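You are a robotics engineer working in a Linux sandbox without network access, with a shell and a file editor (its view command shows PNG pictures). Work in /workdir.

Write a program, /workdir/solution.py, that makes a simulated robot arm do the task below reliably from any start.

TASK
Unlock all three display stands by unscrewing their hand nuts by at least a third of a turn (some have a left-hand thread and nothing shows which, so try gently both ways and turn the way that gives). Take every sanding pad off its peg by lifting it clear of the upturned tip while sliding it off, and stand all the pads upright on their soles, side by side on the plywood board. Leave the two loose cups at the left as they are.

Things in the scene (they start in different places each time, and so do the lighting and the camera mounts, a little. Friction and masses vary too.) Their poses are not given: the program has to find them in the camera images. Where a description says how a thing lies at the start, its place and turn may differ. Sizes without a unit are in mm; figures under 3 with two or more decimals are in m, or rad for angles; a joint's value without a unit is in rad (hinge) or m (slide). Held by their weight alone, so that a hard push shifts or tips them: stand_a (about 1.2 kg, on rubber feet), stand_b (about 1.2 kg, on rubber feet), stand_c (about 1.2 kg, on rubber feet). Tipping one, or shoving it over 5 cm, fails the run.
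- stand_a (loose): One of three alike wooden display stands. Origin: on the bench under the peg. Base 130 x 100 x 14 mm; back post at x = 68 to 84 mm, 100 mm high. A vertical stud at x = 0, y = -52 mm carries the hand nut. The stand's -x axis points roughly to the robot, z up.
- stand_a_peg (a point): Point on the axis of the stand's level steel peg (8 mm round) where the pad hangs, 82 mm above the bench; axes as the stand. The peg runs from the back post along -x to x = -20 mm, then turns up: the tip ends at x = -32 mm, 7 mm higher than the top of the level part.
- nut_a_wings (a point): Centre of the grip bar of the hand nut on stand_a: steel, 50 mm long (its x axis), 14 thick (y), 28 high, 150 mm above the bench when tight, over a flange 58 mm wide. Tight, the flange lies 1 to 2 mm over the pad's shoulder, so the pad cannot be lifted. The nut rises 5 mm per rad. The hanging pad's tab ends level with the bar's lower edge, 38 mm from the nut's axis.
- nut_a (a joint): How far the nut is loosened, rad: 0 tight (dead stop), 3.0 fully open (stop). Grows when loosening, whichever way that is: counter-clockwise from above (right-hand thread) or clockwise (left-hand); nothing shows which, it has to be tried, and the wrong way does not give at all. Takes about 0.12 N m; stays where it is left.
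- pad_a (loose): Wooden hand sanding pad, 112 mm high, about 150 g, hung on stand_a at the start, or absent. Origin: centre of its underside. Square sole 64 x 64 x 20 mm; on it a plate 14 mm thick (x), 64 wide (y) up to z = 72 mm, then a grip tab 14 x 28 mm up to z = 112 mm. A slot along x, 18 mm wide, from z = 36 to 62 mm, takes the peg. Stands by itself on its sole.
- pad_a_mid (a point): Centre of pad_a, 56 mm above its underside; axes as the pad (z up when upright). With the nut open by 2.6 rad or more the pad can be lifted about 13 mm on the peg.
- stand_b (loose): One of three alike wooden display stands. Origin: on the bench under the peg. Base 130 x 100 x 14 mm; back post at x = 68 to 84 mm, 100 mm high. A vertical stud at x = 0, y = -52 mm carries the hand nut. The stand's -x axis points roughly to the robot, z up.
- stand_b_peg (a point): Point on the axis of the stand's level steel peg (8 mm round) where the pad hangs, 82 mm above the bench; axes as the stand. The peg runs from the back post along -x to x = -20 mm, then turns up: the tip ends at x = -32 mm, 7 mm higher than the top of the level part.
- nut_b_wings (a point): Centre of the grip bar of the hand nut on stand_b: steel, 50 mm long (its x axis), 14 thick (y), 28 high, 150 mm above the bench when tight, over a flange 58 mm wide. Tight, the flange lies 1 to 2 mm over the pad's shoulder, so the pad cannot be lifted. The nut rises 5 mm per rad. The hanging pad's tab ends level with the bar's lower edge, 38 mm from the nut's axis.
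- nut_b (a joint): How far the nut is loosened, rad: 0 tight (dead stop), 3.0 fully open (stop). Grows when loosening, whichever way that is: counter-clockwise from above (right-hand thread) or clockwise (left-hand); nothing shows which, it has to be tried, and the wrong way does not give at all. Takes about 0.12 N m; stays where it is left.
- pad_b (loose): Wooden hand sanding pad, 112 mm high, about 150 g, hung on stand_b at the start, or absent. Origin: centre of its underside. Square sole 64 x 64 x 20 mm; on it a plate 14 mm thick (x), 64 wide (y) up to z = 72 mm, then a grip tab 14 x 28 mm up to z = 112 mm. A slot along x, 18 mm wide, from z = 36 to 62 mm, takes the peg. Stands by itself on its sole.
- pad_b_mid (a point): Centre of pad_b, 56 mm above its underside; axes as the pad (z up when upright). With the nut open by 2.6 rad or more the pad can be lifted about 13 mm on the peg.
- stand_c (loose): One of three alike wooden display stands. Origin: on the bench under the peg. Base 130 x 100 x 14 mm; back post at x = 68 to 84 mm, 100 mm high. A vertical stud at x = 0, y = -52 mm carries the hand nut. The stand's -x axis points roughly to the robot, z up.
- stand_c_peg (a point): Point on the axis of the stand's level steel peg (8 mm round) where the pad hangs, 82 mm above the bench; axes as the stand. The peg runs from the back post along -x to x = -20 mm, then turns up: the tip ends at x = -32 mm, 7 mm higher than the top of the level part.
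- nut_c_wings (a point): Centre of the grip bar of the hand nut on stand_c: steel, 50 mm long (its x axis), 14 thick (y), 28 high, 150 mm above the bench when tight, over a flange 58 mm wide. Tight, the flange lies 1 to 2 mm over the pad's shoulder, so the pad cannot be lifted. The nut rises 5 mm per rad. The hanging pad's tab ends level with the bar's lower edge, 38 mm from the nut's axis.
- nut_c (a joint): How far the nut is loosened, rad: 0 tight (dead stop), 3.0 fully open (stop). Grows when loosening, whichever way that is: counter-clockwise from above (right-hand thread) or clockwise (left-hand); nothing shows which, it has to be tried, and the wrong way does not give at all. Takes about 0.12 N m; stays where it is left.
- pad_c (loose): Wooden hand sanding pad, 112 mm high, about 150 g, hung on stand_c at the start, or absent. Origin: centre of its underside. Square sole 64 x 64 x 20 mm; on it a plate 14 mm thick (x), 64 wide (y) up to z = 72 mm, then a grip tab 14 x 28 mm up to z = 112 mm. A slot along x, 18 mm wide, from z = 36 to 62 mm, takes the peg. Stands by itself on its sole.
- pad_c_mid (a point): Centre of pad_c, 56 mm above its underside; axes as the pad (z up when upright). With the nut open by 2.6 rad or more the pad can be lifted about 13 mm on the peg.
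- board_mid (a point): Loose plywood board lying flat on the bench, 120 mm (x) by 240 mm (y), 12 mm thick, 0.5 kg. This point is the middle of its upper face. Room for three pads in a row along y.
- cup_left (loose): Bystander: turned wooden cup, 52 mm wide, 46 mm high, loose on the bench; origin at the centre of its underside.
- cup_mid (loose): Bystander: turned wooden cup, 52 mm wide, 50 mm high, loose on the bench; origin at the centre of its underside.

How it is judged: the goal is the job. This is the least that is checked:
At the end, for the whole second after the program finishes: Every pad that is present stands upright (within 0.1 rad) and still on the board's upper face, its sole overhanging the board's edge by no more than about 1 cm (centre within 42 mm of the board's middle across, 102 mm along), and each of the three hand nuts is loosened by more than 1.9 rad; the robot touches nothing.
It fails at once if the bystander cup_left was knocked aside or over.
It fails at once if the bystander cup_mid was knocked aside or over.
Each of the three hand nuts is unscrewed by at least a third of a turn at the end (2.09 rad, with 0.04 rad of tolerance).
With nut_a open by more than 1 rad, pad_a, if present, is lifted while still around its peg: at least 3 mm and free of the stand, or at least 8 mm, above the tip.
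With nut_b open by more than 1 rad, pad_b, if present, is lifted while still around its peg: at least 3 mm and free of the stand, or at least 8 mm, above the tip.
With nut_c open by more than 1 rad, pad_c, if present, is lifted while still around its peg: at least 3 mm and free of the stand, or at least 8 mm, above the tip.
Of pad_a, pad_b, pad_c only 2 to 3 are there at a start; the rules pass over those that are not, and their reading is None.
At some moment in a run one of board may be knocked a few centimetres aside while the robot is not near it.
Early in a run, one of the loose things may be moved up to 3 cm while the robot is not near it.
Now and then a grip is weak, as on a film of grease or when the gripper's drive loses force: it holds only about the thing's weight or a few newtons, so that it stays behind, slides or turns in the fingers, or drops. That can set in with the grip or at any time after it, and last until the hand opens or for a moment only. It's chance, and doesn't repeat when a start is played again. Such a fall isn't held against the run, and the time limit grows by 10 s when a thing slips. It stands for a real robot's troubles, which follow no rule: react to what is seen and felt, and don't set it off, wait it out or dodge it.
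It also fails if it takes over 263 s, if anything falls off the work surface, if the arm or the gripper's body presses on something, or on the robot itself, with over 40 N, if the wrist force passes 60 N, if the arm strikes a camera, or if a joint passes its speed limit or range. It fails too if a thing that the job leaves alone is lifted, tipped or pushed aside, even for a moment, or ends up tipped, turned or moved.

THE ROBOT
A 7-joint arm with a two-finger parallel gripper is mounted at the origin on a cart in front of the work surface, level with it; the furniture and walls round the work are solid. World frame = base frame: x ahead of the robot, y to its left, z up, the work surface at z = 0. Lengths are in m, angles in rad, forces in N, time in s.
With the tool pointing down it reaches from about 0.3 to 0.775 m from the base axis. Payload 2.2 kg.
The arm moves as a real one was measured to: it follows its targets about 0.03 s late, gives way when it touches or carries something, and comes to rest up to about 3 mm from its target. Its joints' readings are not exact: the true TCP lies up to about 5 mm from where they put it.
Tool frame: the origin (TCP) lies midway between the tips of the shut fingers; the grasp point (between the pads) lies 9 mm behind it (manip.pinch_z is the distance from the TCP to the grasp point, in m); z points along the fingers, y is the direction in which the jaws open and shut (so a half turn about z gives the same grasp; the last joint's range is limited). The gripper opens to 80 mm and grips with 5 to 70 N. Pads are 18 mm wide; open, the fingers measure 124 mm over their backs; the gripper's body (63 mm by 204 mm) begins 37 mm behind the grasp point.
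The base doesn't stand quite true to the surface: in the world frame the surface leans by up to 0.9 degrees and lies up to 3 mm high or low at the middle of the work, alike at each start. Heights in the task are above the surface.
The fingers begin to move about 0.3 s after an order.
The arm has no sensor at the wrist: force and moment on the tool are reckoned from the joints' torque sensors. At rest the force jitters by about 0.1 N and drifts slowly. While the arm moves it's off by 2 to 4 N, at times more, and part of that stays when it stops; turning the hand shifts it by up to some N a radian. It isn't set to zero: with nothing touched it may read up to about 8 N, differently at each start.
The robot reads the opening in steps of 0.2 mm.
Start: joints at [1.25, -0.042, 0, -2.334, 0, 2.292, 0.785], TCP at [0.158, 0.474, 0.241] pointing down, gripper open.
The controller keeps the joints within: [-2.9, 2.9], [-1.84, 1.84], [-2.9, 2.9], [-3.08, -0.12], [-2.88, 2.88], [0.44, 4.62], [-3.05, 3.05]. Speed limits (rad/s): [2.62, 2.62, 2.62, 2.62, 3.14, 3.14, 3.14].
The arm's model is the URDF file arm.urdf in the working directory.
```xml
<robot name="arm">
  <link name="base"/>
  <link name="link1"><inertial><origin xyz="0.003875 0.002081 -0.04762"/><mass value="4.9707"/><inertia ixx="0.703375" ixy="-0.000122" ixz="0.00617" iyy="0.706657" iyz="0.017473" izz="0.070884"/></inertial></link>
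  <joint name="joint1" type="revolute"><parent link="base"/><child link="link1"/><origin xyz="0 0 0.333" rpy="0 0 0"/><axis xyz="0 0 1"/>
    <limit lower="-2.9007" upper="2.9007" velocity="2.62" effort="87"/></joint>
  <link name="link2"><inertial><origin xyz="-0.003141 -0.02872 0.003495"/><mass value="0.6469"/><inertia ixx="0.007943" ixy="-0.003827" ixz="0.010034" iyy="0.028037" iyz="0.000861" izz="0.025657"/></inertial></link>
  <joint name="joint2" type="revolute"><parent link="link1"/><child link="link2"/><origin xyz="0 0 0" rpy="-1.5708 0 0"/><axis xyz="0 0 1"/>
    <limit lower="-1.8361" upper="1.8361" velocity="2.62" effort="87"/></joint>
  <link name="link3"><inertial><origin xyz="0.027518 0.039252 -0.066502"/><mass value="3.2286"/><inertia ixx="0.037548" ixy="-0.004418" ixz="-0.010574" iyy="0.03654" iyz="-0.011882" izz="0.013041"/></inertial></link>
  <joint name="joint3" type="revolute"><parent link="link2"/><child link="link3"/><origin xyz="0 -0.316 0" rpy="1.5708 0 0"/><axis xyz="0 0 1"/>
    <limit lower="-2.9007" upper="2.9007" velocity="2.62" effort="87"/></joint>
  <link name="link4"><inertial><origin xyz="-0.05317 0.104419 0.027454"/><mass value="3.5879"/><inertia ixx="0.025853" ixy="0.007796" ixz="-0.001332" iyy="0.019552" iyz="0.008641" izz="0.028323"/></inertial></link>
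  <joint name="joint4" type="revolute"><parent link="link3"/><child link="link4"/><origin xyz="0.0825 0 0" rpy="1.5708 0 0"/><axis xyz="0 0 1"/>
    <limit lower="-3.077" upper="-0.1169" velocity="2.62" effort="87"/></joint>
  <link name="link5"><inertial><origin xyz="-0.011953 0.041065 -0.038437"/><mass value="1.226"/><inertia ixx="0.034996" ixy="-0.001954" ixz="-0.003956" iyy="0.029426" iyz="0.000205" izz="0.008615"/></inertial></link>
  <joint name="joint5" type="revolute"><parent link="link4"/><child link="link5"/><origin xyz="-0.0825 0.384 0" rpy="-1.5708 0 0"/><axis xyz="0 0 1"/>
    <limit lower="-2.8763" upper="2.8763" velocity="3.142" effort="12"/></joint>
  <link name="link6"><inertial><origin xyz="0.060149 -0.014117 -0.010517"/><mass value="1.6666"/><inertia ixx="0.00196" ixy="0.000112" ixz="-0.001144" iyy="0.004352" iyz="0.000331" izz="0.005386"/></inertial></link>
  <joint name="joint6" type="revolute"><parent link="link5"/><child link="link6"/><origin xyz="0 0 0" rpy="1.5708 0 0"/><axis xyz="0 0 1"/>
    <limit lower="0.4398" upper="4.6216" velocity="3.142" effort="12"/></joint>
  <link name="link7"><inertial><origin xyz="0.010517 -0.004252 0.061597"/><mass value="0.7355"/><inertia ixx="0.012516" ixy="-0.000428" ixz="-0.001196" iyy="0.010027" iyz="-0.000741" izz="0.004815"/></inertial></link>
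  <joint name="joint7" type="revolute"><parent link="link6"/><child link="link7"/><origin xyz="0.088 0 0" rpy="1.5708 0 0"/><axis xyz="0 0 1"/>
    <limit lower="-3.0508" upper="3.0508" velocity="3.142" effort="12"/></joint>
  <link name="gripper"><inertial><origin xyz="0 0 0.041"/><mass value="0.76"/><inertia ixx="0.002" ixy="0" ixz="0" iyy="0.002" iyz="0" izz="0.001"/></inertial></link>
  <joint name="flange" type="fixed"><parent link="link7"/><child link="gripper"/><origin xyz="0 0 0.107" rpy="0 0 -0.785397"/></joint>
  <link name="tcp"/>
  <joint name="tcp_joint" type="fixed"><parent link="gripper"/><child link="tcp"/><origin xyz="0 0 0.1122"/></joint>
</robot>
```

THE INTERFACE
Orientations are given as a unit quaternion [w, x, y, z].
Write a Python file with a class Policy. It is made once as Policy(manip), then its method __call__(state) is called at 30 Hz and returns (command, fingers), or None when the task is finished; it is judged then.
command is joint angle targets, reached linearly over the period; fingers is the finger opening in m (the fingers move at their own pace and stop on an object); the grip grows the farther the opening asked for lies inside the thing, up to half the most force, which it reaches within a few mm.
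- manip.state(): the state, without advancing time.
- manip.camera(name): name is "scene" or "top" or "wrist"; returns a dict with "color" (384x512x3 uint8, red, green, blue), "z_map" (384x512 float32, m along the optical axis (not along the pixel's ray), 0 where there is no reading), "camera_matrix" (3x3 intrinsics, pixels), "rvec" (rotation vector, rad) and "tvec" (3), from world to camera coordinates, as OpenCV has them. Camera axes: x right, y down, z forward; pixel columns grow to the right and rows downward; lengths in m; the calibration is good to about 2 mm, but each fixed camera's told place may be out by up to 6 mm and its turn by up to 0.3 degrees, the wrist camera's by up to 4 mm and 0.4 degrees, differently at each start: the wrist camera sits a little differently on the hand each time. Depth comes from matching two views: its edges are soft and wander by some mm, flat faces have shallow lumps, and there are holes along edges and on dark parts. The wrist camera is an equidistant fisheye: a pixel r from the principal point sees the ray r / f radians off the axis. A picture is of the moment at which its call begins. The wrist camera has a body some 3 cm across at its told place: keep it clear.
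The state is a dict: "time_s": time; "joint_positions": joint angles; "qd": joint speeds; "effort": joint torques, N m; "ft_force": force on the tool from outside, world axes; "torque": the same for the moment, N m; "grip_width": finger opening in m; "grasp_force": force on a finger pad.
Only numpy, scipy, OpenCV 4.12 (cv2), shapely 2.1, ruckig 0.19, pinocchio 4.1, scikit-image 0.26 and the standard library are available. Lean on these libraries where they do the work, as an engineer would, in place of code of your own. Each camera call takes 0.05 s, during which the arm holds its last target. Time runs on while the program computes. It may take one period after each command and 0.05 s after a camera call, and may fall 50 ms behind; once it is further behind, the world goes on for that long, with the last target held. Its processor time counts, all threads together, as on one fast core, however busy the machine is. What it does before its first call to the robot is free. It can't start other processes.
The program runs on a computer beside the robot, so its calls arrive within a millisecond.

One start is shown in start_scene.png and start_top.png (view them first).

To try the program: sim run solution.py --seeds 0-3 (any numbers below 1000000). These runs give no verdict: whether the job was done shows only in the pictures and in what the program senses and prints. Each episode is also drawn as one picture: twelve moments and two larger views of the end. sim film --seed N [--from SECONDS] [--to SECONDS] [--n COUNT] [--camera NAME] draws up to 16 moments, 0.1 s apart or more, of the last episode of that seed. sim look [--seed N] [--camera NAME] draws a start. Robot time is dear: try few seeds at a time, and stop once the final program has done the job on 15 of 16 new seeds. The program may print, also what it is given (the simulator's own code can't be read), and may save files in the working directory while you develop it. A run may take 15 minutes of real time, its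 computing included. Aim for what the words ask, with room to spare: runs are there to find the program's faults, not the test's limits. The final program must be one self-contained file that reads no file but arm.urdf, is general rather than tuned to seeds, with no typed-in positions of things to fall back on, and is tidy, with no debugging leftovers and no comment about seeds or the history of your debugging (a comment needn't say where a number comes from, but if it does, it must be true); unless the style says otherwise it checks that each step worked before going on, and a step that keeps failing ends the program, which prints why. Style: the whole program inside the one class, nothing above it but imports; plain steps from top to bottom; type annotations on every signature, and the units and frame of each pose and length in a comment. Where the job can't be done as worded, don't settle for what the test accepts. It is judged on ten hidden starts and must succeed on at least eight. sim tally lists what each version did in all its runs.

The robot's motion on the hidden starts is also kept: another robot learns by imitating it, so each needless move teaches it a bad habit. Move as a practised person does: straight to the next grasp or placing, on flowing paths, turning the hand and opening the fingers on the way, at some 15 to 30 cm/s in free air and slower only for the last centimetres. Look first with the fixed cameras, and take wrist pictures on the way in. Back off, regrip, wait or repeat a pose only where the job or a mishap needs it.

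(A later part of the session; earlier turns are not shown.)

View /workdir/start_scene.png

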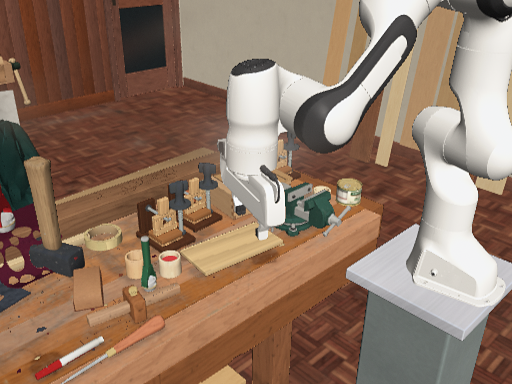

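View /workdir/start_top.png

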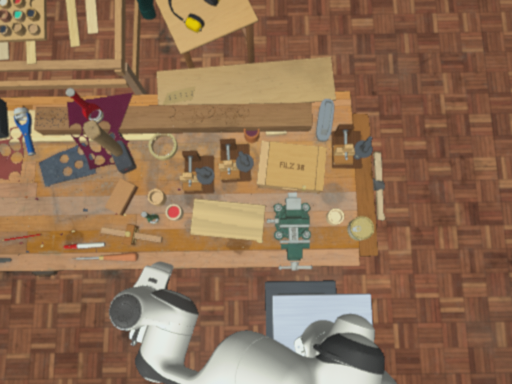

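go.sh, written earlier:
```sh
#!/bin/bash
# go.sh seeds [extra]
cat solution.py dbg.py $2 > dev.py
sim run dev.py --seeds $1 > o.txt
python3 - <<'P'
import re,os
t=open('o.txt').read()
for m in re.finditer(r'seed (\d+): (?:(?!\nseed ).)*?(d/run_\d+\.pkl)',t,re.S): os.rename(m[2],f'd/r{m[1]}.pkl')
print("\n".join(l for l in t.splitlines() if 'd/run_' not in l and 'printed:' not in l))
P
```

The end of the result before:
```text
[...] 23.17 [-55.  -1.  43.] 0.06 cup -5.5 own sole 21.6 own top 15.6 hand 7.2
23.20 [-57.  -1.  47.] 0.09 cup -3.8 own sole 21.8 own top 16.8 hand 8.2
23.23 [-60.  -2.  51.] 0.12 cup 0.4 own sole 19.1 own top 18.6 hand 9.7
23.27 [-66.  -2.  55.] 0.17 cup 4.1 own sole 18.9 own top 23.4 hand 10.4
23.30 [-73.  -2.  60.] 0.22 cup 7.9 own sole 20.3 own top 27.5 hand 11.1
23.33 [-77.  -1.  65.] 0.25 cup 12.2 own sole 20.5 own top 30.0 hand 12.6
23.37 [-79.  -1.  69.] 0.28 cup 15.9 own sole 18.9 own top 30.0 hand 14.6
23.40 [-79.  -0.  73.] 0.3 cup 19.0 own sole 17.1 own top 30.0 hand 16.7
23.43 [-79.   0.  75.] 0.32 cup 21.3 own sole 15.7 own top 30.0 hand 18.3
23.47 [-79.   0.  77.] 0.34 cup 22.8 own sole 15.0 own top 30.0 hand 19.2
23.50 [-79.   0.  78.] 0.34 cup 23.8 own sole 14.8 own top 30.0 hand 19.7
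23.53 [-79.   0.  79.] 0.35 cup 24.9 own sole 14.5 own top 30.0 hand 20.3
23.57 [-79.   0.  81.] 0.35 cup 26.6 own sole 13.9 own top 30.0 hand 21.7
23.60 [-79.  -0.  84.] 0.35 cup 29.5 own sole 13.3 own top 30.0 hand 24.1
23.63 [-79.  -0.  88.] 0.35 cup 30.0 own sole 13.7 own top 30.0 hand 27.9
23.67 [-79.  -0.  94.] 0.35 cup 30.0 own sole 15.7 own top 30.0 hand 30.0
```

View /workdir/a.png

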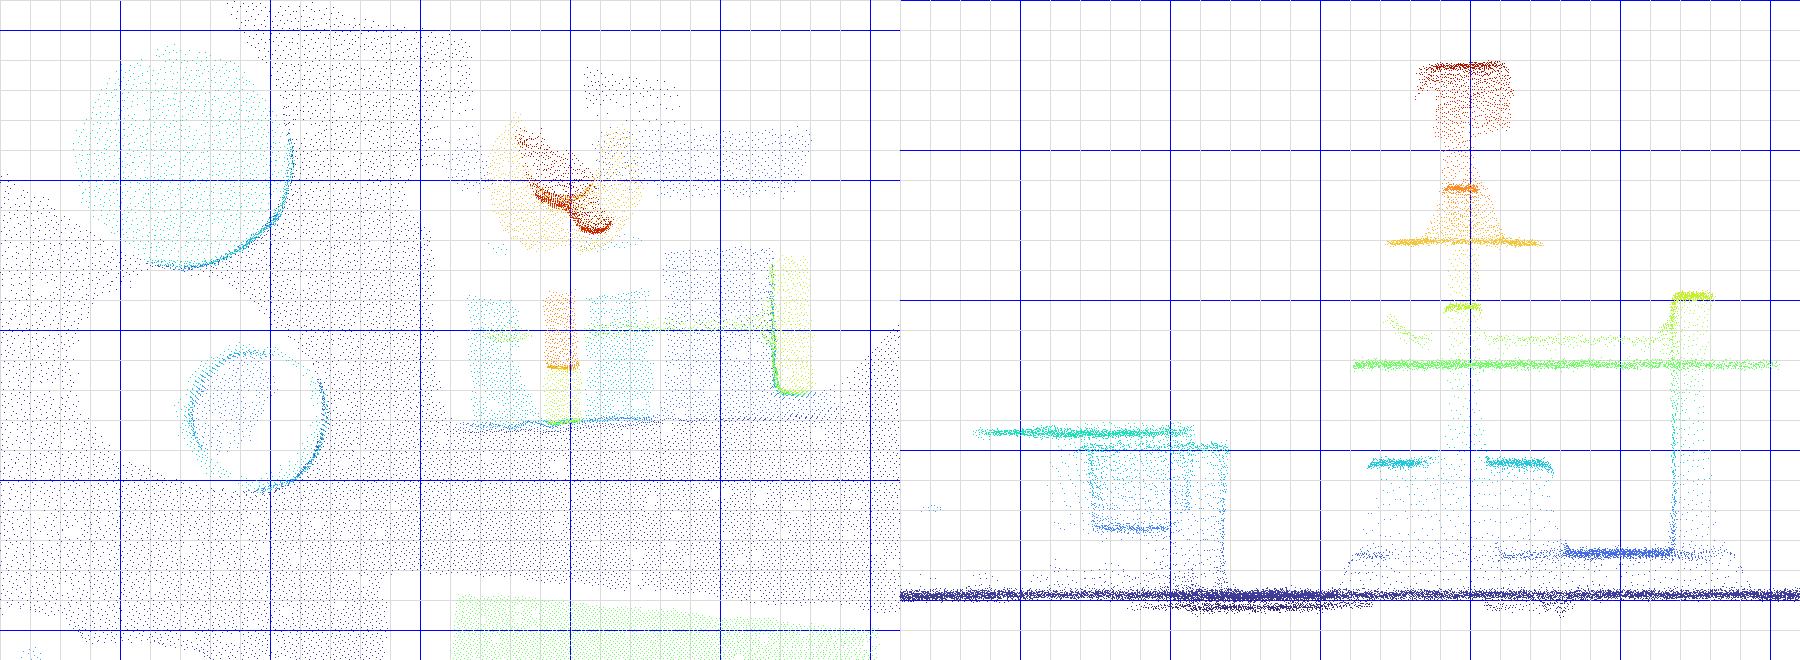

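```bash
cd /workdir && cat > of.py <<'E'
from oe import *
def gap(p,s,ob):
    L=p._apply(s.pose.inverse(),ob);k=(np.abs(L[:,1])<.033)&(L[:,0]<-.045)&(L[:,0]>-.2)&(L[:,2]>.036)&(L[:,2]<.075)
    return round(-L[k,0].max(initial=-.2)*1e3)
G=[]
for i in range(43):
    d=pickle.load(open(f'd/s{i}.pkl','rb'));p=mk(solution,[('wrist',d['state'],d['wrist']),('top',d['state'],d['top']),('top',d['state'],d['top2'])])
    G.append(([gap(p,s,p.clutter) for s in p.stands],i))
print(sorted(G)[:14],min(g[0][1] for g in G),min(g[0][2] for g in G))
for r in (311,312,16,15,14,26,1,0):
    for p,s,pad,c,t,log in cases(r):
        n=len(p.clutter);o=p._obstacles(c,pad,s);print(r,s.pose.translation.round(3),gap(p,s,p.clutter),gap(p,s,o[n:]))
log,pics,txt=pickle.load(open('d/r312.pkl','rb'));p=mk(solution,pics);b=p._pose([.3343,.4195,.010],-.055)
ims=[]
for c in (p.clutter,cl(p,[x for x in pics if x[1]['time_s']<53.3][-1])):
    L=p._apply(b.inverse(),c)*1e3;L=L[(np.abs(L[:,0])<70)&(L[:,2]<70)];L=L[np.argsort(L[:,2])];col=hcol(L[:,2:]/1e3,-.015,.06)[:,0].astype(int)*2
    ims.append(np.vstack([sc(L[:,1],L[:,0],col,(0,200),(-70,70),4),sc(L[:,1],-L[:,2],col,(0,200),(-70,20),4)]))
ims[0]=cv2.erode(ims[0],np.ones((3,3)))
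cv2.imwrite('a.png',np.hstack(ims))
E
python3 of.py
```

View /workdir/a.png

```text
[([67, 200, 118], 39), ([71, 200, 120], 38), ([75, 200, 106], 22), ([82, 200, 200], 24), ([85, 200, 200], 21), ([87, 200, 200], 33), ([93, 200, 139], 15), ([95, 200, 200], 16), ([103, 200, 200], 0), ([103, 200, 200], 14), ([105, 200, 200], 1), ([107, 200, 200], 27), ([108, 200, 89], 2), ([108, 200, 115], 40)] 200 89
311 [ 0.498 -0.095 -0.003] 78 81
311 [ 0.535  0.296 -0.001] 200 131
312 [ 0.492 -0.107 -0.002] 103 93
312 [ 0.491  0.309 -0.001] 200 152
312 [ 0.56   0.425 -0.   ] 99 200
312 [ 0.56   0.425 -0.   ] 99 200
16 [ 0.546  0.42  -0.001] 200 200
15 [ 0.559  0.424 -0.   ] 138 134
14 [ 0.524 -0.091 -0.002] 107 105
26 [ 0.586 -0.083 -0.002] 171 166
26 [ 0.555  0.292 -0.001] 200 200
26 [ 0.545  0.437 -0.   ] 110 106
1 [ 0.526 -0.081 -0.002] 104 104
1 [ 0.531  0.424 -0.001] 200 200
0 [ 0.528 -0.078 -0.002] 102 106
0 [ 0.563  0.292 -0.001] 200 200
0 [ 0.555  0.429 -0.   ] 200 200
```

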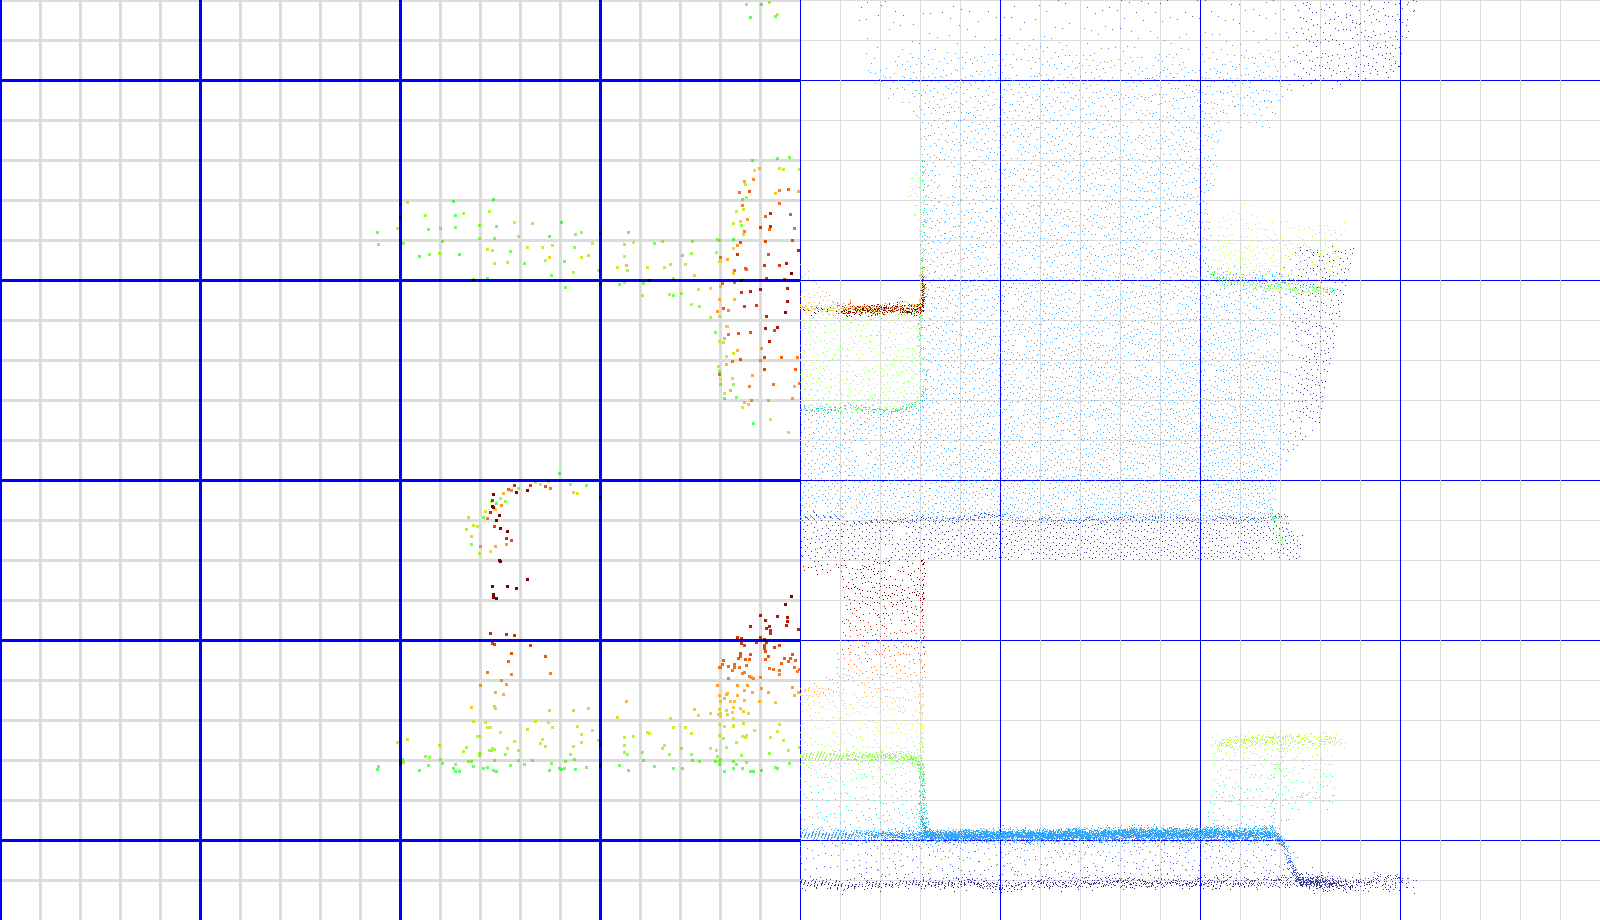

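```bash
cd /workdir && cmp solution.py sol_v300.py; python3 - <<'E'
from ed import *
rep("""        # At stand frame x = -0.049 m the plate is past the tip.
        yield from self._shift(stand.pose.rotation @ [-0.049 - x, 0, 0], 0.1, blend=0.045, push=8.0)
""","""        # Stand frame, m: from x = -0.039 on the plate is past the tip. If something stands close
        # in front, the pad stops halfway between the two and climbs there.
        blocked = self._blocked_at(stand, pad, cloud)
        end = np.clip((blocked - 0.039) / 2, -0.049, -0.041)
        yield from self._shift(stand.pose.rotation @ [end - x, 0, 0], 0.1, blend=0.04, push=8.0)
""")
rep("""        yield from self._follow(blend=0.014, push=8.0)
""","""        yield from self._follow(blend=0.014, push=8.0)
        if blocked > -0.072:
            yield from self._follow(blend=0.004, push=15.0)
            yield from self._shift([0, 0, 0.030 - lift], speed=0.1, blend=0.007, push=15.0)
""")
rep("""        x = stand.pose.actInv(pad.translation)[0]  # m, stand frame
""","""        x = stand.pose.actInv(self._tool().translation)[0]  # m, stand frame; the jaws centre the pad
""")
rep("""    def _leave_stand(""","""    def _blocked_at(self, stand: SimpleNamespace, pad: pin.SE3, cloud: np.ndarray) -> float:
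        \"\"\"Stand frame x (m) of a pad, sliding off its peg, at which the sole would meet something.\"\"\"
        x, y, z = self._apply(stand.pose.inverse(), cloud).T  # stand frame
        ahead = x < stand.pose.actInv(pad.translation)[0] - 0.05
        lane = x[ahead & (np.abs(y) < 0.036) & (z > 0.033) & (z < 0.06)]
        return np.sort(lane)[-8] + 0.032 if len(lane) > 8 else -np.inf

    def _leave_stand(""")
rep("(0.077, 0.35)","(0.072, 0.35)")
rep("0.15, blend=0.01, push=9.0)","0.15, blend=0.01, push=15.0)")
rep("""        # Board frame, m: the first pad may move up the row if something juts over the board's end.
        line = min(self.placed[-1].translation[0], 0) if self.placed else 0
        for x, dy in product((0, -0.01, -0.02), (0,) if self.placed else (0, 0.007, 0.014, 0.021, 0.028)):
            spot = self.board * self._pose([x, along + dy, 0])
            squeeze = 0 if self.placed else max(0.004 - self._clearance(self.PAD_ROOM, spot, obstacles), 0)
            for quarter in range(4):
                place = spot * self._pose([0, 0, 0], quarter * np.pi / 2)
                tool = place * held.inverse()
                twist = abs(self._coordinates(tool)[3] - self.goal[3])
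                options.append((0.003 * twist + 0.1 * (abs(x - line) + dy) + squeeze, place, tool))
""","""        line = min(self.placed[-1].translation[0], 0) if self.placed else 0  # m, board frame, like x and y
        over_board = self._within(obstacles, self.board.translation, 0.145)
        for x in (0, -0.01, -0.02):
            y, squeeze = self._free_spot(x, along, over_board)
            for quarter in range(4):
                place = self.board * self._pose([x, y, 0], quarter * np.pi / 2)
                tool = place * held.inverse()
                twist = abs(self._coordinates(tool)[3] - self.goal[3])
                options.append((0.003 * twist + 0.1 * abs(x - line) + squeeze, place, tool))
""")
rep("""    def _stands_on_board(""","""    def _free_spot(self, x: float, along: float, obstacles: np.ndarray) -> tuple[float, float]:
        \"\"\"Board frame y (m) near along for a pad at x, and how much room (m) it lacks there.

        Things may jut over the board's ends; the pads yet to come have to clear them too.
        \"\"\"
        def squeeze(y: float) -> float:
            spot = self.board * self._pose([x, y, 0])
            return max(0.008 - self._clearance(self.PAD_ROOM, spot, obstacles), 0)

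        to_come = sum(stand.has_pad for stand in self.stands)
        row = np.array([pose.translation[1] for pose in self.placed])
        low = np.max(row[row < along] + 0.068, initial=-0.088)
        high = np.min(row[row > along] - 0.068, initial=0.088 - 0.069 * to_come)
        spots = np.maximum(np.minimum(along + np.linspace(-0.016, 0.028, 12), high), low)
        costs = [max(squeeze(y), squeeze(y + 0.069 * to_come)) + 0.1 * abs(y - along) for y in spots]
        return spots[np.argmin(costs)], min(costs)

    def _stands_on_board(""")
rep("""    def _fit(s,*a,**k):""","""    def _blocked_at(s,*a):
        r=super()._blocked_at(*a);s.say('blocked',round(r*1e3,1));return r
    def _fit(s,*a,**k):""",'dbg.py')
E
awk 'length>110' solution.py; ./go.sh 38-39; ./go.sh 312; for s in 38 39 312; do python3 su.py $s | grep -v -E " way| turn"; python3 lg.py $s | grep blocked; done; python3 oe.py 39; python3 oe.py 38
```

```text
seed 38: ran (45.88 s, 0.05 s of it while the program computed)
  peaks (forces smoothed over 0.04 s; joint_speed as a share of its limit): {'wrist_N': 11.52, 'joint_speed': 0.64}
    Done: three nuts open, 2 pads upright on the board.
seed 39: ran (52.8 s, 0.17 s of it while the program computed)
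  peaks (forces smoothed over 0.04 s; joint_speed as a share of its limit): {'wrist_N': 12.06, 'joint_speed': 0.72}
    Trying again at 26.1 s: the grip does not lift the pad firmly.
    Trying again at 29.5 s: the grip does not lift the pad firmly.
    Done: three nuts open, 2 pads upright on the board.
seed 38 drawn, picture: /workdir/pics/film_111_38.png
seed 39 drawn, picture: /workdir/pics/film_111_39.png
2 run
seed 312: ran (55.56 s, 0.11 s of it while the program computed)
  peaks (forces smoothed over 0.04 s; joint_speed as a share of its limit): {'wrist_N': 13.1, 'joint_speed': 0.69}
    Done: three nuts open, 3 pads upright on the board.
seed 312 drawn, picture: /workdir/pics/film_112_312.png
1 run
--- 38
 25.17 cpu 0.065 deliver/set_down/move/follow
 44.48 on board [  0.5 -38.9   0.3] rpy[ 0.     0.003 -0.023] 327
 44.48 on board [-8.  38.9  0.5] rpy[-0.011  0.    -0.009] 386
 21.48 blocked -48.0
 39.95 blocked -105.7
--- 39
 51.45 on board [-18.5 -40.5   0.5] rpy[-0.008  0.003  0.001] 299
 51.45 on board [-18.7  39.6   0.2] rpy[-0.008  0.008  0.001] 325
  weak 36 (25.62, 'deliver/unhook/shift/follow') (29.65, 'deliver/back_off/stop')
 32.92 blocked -44.6
 47.18 blocked -77.4
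--- 312
 38.14 cpu 0.075 deliver/set_down/move/follow
 54.16 cpu 0.062 
 54.16 on board [  1.2 -15.8   0.1] rpy[-0.002  0.003  0.   ] 323
 54.16 on board [-1.  57.8  0. ] rpy[-0.001  0.005 -0.024] 389
 16.38 blocked -59.2
 35.48 blocked -107.1
 49.23 blocked -183.4
33.80 [-42.   0.  44.] -0.0 cup 2.6 own sole 20.2 own top 5.7 hand 11.0
33.83 [-42.   0.  47.] -0.0 cup 2.7 own sole 17.6 own top 5.8 hand 12.7
33.87 [-43.  -0.  49.] -0.0 cup 3.0 own sole 15.0 own top 6.1 hand 14.5
33.90 [-43.  -1.  51.] 0.0 cup 3.3 own sole 12.8 own top 6.6 hand 16.1
33.93 [-44.  -1.  53.] 0.01 cup 3.7 own sole 11.3 own top 7.4 hand 17.3
33.97 [-46.  -1.  54.] 0.01 cup 4.0 own sole 10.7 own top 8.9 hand 17.7
34.00 [-49.  -1.  54.] 0.03 cup 4.8 own sole 10.7 own top 11.1 hand 17.3
34.03 [-52.  -1.  55.] 0.05 cup 5.6 own sole 11.1 own top 14.0 hand 16.3
34.07 [-57.  -1.  55.] 0.08 cup 6.6 own sole 11.9 own top 17.3 hand 15.0
34.10 [-61.  -1.  56.] 0.11 cup 7.8 own sole 13.3 own top 20.5 hand 13.7
34.13 [-65.  -0.  58.] 0.15 cup 7.4 own sole 15.0 own top 23.4 hand 12.7
34.17 [-69.  -0.  60.] 0.18 cup 9.0 own sole 16.5 own top 25.9 hand 12.1
34.20 [-72.  -0.  62.] 0.22 cup 11.8 own sole 17.7 own top 27.1 hand 11.8
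34.23 [-75.   0.  65.] 0.25 cup 14.3 own sole 18.4 own top 27.9 hand 11.7
34.27 [-77.   0.  67.] 0.28 cup 16.5 own sole 18.7 own top 28.7 hand 11.6
34.30 [-79.   0.  69.] 0.31 cup 18.0 own sole 19.0 own top 29.2 hand 11.5
34.33 [-80.   1.  70.] 0.33 cup 19.1 own sole 19.0 own top 29.5 hand 11.5
34.37 [-80.   1.  72.] 0.34 cup 20.2 own sole 18.7 own top 29.6 hand 11.9
34.40 [-80.   1.  74.] 0.35 cup 21.7 own sole 17.7 own top 29.7 hand 12.9
34.43 [-80.   1.  76.] 0.35 cup 24.0 own sole 16.1 own top 30.0 hand 14.7
34.47 [-80.   0.  79.] 0.35 cup 27.3 own sole 14.2 own top 30.0 hand 17.6
34.50 [-79.   0.  84.] 0.35 cup 30.0 own sole 13.0 own top 30.0 hand 21.9
34.53 [-80.   0.  90.] 0.35 cup 30.0 own sole 14.3 own top 30.0 hand 27.4
34.57 [-80.   0.  97.] 0.35 cup 30.0 own sole 17.1 own top 30.0 hand 30.0
22.40 [-43.   1.  44.] -0.0 cup 2.3 own sole 18.4 own top 5.9 hand 11.3
22.43 [-43.   0.  47.] -0.0 cup 2.3 own sole 15.8 own top 6.1 hand 13.0
22.47 [-44.   0.  50.] -0.0 cup 2.3 own sole 13.2 own top 6.3 hand 15.0
22.50 [-44.   0.  52.] 0.0 cup 2.5 own sole 10.9 own top 6.7 hand 16.9
22.53 [-45.   0.  54.] 0.0 cup 3.3 own sole 9.3 own top 7.6 hand 18.2
22.57 [-47.   0.  55.] 0.01 cup 4.3 own sole 8.6 own top 9.1 hand 18.7
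22.60 [-50.   1.  55.] 0.03 cup 5.1 own sole 8.7 own top 11.2 hand 18.5
22.63 [-53.   2.  55.] 0.05 cup 5.9 own sole 10.0 own top 14.1 hand 18.0
22.67 [-58.   3.  56.] 0.08 cup 6.6 own sole 12.3 own top 17.2 hand 17.5
22.70 [-62.   5.  57.] 0.11 cup 7.1 own sole 14.3 own top 20.3 hand 17.3
22.73 [-66.   7.  58.] 0.15 cup 6.2 own sole 15.2 own top 22.9 hand 17.7
22.77 [-69.   9.  60.] 0.18 cup 8.3 own sole 16.1 own top 25.2 hand 18.6
22.80 [-72.  11.  63.] 0.22 cup 11.0 own sole 16.8 own top 27.0 hand 19.9
22.83 [-74.  13.  65.] 0.25 cup 13.6 own sole 16.8 own top 28.7 hand 21.3
22.87 [-76.  14.  67.] 0.28 cup 15.5 own sole 16.8 own top 30.0 hand 22.5
22.90 [-78.  16.  69.] 0.31 cup 16.6 own sole 17.0 own top 30.0 hand 23.5
22.93 [-79.  17.  71.] 0.33 cup 17.2 own sole 17.1 own top 30.0 hand 24.3
22.97 [-79.  17.  72.] 0.34 cup 18.2 own sole 16.7 own top 30.0 hand 25.1
23.00 [-79.  18.  74.] 0.35 cup 19.6 own sole 15.7 own top 30.0 hand 25.8
23.03 [-79.  18.  76.] 0.35 cup 21.9 own sole 14.2 own top 30.0 hand 26.9
23.07 [-79.  17.  80.] 0.35 cup 25.2 own sole 12.5 own top 30.0 hand 28.5
23.10 [-78.  17.  84.] 0.35 cup 29.6 own sole 11.3 own top 30.0 hand 30.0
23.13 [-79.  16.  90.] 0.35 cup 30.0 own sole 12.8 own top 30.0 hand 30.0
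23.17 [-79.  16.  98.] 0.34 cup 30.0 own sole 15.6 own top 30.0 hand 30.0
```

```bash
cd /workdir && python3 lg.py 39 33.4 34.3 2 | cut -c1-130; python3 lg.py 38 22.0 22.8 2| cut -c1-130; python3 lg.py 39 25.2 26.1 4 | cut -c60-140; python3 lg.py 39 28.6 29.5 4 | cut -c60-140; python3 lg.py 312 | grep "on board"; for r in 38 39 312; do python3 - <<E
import pickle,numpy as np
log,_,_=pickle.load(open('d/r$r.pkl','rb'));t=np.array([l[0]['time_s'] for l in log]);d=np.diff(t)
print([(round(t[k],1),round(d[k],2)) for k in np.flatnonzero(d>.09)])
E
done
```

```text
33.40 [468. -84. 127.] yaw1.487 -0.002 e [ 2.7  0.2 -1.6] F [-2.3  4.1 -3. ] Tz+0.04 e7-0.01 w13.8 g35 deliver/unhook/follow
33.47 [463. -83. 127.] yaw1.487 -0.001 e [ 1.6  0.2 -1.3] F [-2.6  2.8 -1.9] Tz+0.09 e7+0.11 w13.8 g35 deliver/unhook/follow
33.53 [459. -83. 127.] yaw1.487 -0.001 e [ 0.9  0.3 -1.4] F [-2.3  2.7 -3.1] Tz+0.06 e7+0.14 w13.8 g35 deliver/unhook/follow
33.60 [457. -83. 128.] yaw1.487 -0.001 e [ 0.4  0.3 -1.9] F [-2.6  3.2 -3.1] Tz+0.09 e7+0.20 w13.8 g35 deliver/unhook/shift/follow
33.67 [455. -83. 130.] yaw1.487 -0.001 e [ 0.   0.3 -3.6] F [-3.2  3.1 -3.5] Tz+0.16 e7+0.19 w13.8 g35 deliver/unhook/shift/follow
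33.73 [455. -83. 134.] yaw1.487 -0.001 e [ 0.3  0.1 -5.3] F [-2.6  3.1 -4.3] Tz+0.15 e7+0.04 w13.8 g35 deliver/unhook/shift/follow
33.80 [455. -83. 138.] yaw1.487 -0.002 e [ 0.6 -0.3 -5.2] F [-1.2  2.6 -4.6] Tz+0.08 e7-0.12 w13.8 g35 deliver/unhook/shift/follow
33.87 [455. -83. 141.] yaw1.488 -0.002 e [ 0.2 -0.9 -3.3] F [-2.2  2.7 -2.7] Tz+0.14 e7-0.02 w13.8 g35 deliver/unhook/leave_stand/
33.93 [455. -83. 144.] yaw1.489 -0.002 e [-0.5 -1.  -1.7] F [-2.6  2.5 -1.7] Tz+0.19 e7+0.03 w13.8 g35 deliver/unhook/leave_stand/
34.00 [454. -83. 146.] yaw1.492 -0.003 e [-2.1 -0.9 -2.1] F [-1.8  2.6 -2.7] Tz+0.07 e7-0.10 w13.8 g35 deliver/unhook/leave_stand/
34.07 [453. -83. 148.] yaw1.496 -0.003 e [-4.4 -0.8 -3.5] F [-3.9  3.3 -2.8] Tz+0.16 e7+0.01 w13.8 g35 deliver/unhook/leave_stand/
34.13 [451. -83. 150.] yaw1.501 -0.004 e [-5.4 -0.8 -4. ] F [-3.1  3.6 -3.8] Tz+0.08 e7-0.04 w13.8 g35 deliver/unhook/leave_stand/
34.20 [450. -83. 152.] yaw1.507 -0.003 e [-4.1 -0.8 -3.1] F [-2.   3.1 -3.7] Tz+0.08 e7-0.05 w13.8 g35 deliver/unhook/leave_stand/
34.27 [449. -83. 154.] yaw1.511 -0.003 e [-2.  -0.8 -2. ] F [-2.1  3.3 -3.3] Tz+0.16 e7-0.01 w13.8 g35 deliver/carry/rise/shift/fo
22.03 [460. -91. 128.] yaw1.568 -0.003 e [ 1.8  0.3 -1.3] F [ 2.9  0.8 -2. ] Tz+0.76 e7+0.62 w13.8 g35 deliver/unhook/follow
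22.10 [456. -91. 128.] yaw1.568 -0.002 e [ 1.   0.4 -1.4] F [ 3.   0.5 -1. ] Tz+0.76 e7+0.63 w13.8 g35 deliver/unhook/follow
22.17 [453. -91. 128.] yaw1.568 -0.002 e [ 0.5  0.5 -1.7] F [ 3.2  0.5 -1.2] Tz+0.81 e7+0.65 w13.8 g35 deliver/unhook/shift/follow
22.23 [452. -91. 129.] yaw1.568 -0.003 e [ 0.1  0.4 -2.6] F [ 4.3  0.4 -1.6] Tz+0.85 e7+0.68 w13.8 g35 deliver/unhook/shift/follow
22.30 [452. -91. 132.] yaw1.568 -0.003 e [ 0.5  0.1 -4.3] F [ 4.   1.1 -1.7] Tz+0.88 e7+0.68 w13.8 g35 deliver/unhook/shift/follow
22.37 [452. -91. 136.] yaw1.568 -0.002 e [ 0.8 -0.3 -5.5] F [ 4.4  1.5 -2.6] Tz+0.90 e7+0.68 w13.8 g35 deliver/unhook/shift/follow
22.43 [452. -91. 140.] yaw1.568 -0.002 e [ 0.5 -0.8 -4.4] F [ 4.1  1.5 -1.3] Tz+0.82 e7+0.61 w13.8 g35 deliver/unhook/leave_stand/
22.50 [452. -90. 143.] yaw1.569 -0.002 e [ 0.  -1.3 -2.3] F [ 3.9  0.5 -0.1] Tz+0.81 e7+0.60 w13.8 g35 deliver/unhook/leave_stand/
22.57 [451. -89. 145.] yaw1.571 -0.003 e [-1.2 -1.9 -1.7] F [ 4.   0.8 -0.1] Tz+0.95 e7+0.78 w13.8 g35 deliver/unhook/leave_stand/
22.63 [450. -87. 147.] yaw1.574 -0.003 e [-3.5 -2.6 -2.8] F [ 2.4  1.1 -0.2] Tz+0.70 e7+0.53 w13.8 g35 deliver/unhook/leave_stand/
22.70 [449. -84. 149.] yaw1.579 -0.003 e [-5.4 -2.7 -4. ] F [ 1.8  1.2 -0.7] Tz+0.63 e7+0.44 w13.8 g35 deliver/unhook/leave_stand/
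22.77 [448. -82. 151.] yaw1.585 -0.003 e [-5.  -2.1 -3.7] F [ 2.1  1.2 -1. ] Tz+0.53 e7+0.36 w13.8 g35 deliver/unhook/leave_stand/
 [-3.7  2.3 -1.4] Tz+0.31 e7+0.44 w32.7 g0 deliver/unhook/grasp
 [-3.6  2.  -1.5] Tz+0.32 e7+0.44 w19.7 g0 deliver/unhook/grasp
 [-3.9  2.  -1.4] Tz+0.32 e7+0.43 w13.8 g35 deliver/unhook/grasp
 [-3.6  2.  -2.1] Tz+0.32 e7+0.42 w14.0 g9 deliver/unhook/shift/follow
 [-2.2  2.5 -4. ] Tz+0.13 e7+0.12 w14.0 g8 deliver/unhook/shift/follow
 [-3.3  2.8 -2.2] Tz+0.25 e7+0.10 w14.0 g8 deliver/unhook/shift/follow
 [-2.6  2.9 -1.8] Tz+0.16 e7+0.00 w14.0 g8 deliver/unhook/shift/follow
 [-2.5  3.4  0.1] Tz+0.14 e7+0.28 w26.3 g0 deliver/unhook/grasp
 [-1.7  3.2  0.6] Tz+0.14 e7+0.29 w13.8 g35 deliver/unhook/grasp
 [-2.6  3.2 -0.2] Tz+0.14 e7+0.31 w13.8 g35 deliver/unhook/shift/follow
 [-2.5  3.3 -1.5] Tz+0.11 e7+0.20 w14.0 g8 deliver/unhook/shift/follow
 [-3.4  3.  -0.6] Tz+0.21 e7+0.11 w14.0 g8 deliver/unhook/shift/follow
 [-2.5  1.9  0.5] Tz+0.19 e7+0.03 w14.0 g8 deliver/unhook/shift/follow
 21.64 on board [  1.1 -87.2  -0.2] rpy[ 0.002 -0.01  -0.029] 436
 39.16 on board [  1.  -16.3  -0. ] rpy[ 0.002  0.002 -0.009] 482
 53.21 on board [ 1.  58.   0.1] rpy[-0.001  0.002 -0.016] 448
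 54.16 on board [  0.6 -87.   -0.4] rpy[ 0.005 -0.004  0.009] 439
 54.16 on board [  1.2 -15.8   0.1] rpy[-0.002  0.003  0.   ] 323
 54.16 on board [-1.  57.8  0. ] rpy[-0.001  0.005 -0.024] 389
[(np.float64(0.0), np.float64(0.18))]
[(np.float64(0.0), np.float64(0.35))]
[(np.float64(0.0), np.float64(0.24))]
```

```bash
cd /workdir && md5sum solution.py && (sim run solution.py --seeds 400-403; sim run solution.py --seeds 404-407) | grep -v -E "drawn|printed:"; python3 ends.py 400 401 402 403 404 405 406 407
```

View /workdir/a.png

```text
3e5adff0b616a4d103a66da7e77f3ee9  solution.py
seed 400: ran (46.58 s, 0.11 s of it while the program computed)
  peaks (forces smoothed over 0.04 s; joint_speed as a share of its limit): {'wrist_N': 11.77, 'joint_speed': 0.67}
    Done: three nuts open, 2 pads upright on the board.
seed 401: ran (55.85 s, 0.1 s of it while the program computed)
  peaks (forces smoothed over 0.04 s; joint_speed as a share of its limit): {'wrist_N': 11.41, 'joint_speed': 0.64}
    Trying again at 47.4 s: the grip does not lift the pad firmly.
    Done: three nuts open, 3 pads upright on the board.
seed 402: ran (51.0 s, 0.05 s of it while the program computed)
  peaks (forces smoothed over 0.04 s; joint_speed as a share of its limit): {'wrist_N': 13.1, 'joint_speed': 0.68}
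    Done: three nuts open, 3 pads upright on the board.
seed 403: ran (53.07 s, 0.12 s of it while the program computed)
  peaks (forces smoothed over 0.04 s; joint_speed as a share of its limit): {'wrist_N': 11.98, 'joint_speed': 0.64}
    Done: three nuts open, 3 pads upright on the board.
4 run
seed 404: ran (44.33 s, 0.06 s of it while the program computed)
  peaks (forces smoothed over 0.04 s; joint_speed as a share of its limit): {'wrist_N': 12.65, 'joint_speed': 0.7}
    Trying again at 34.1 s: the grip does not lift the pad firmly.
    Done: three nuts open, 2 pads upright on the board.
seed 405: ran (45.72 s)
  peaks (forces smoothed over 0.04 s; joint_speed as a share of its limit): {'wrist_N': 11.49, 'joint_speed': 0.72}
    Done: three nuts open, 2 pads upright on the board.
seed 406: ran (47.99 s, 0.07 s of it while the program computed)
  peaks (forces smoothed over 0.04 s; joint_speed as a share of its limit): {'wrist_N': 13.73, 'joint_speed': 0.69}
    Done: three nuts open, 3 pads upright on the board.
seed 407: ran (41.2 s, 0.05 s of it while the program computed)
  peaks (forces smoothed over 0.04 s; joint_speed as a share of its limit): {'wrist_N': 12.25, 'joint_speed': 0.7}
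    Done: three nuts open, 2 pads upright on the board.
4 run
```

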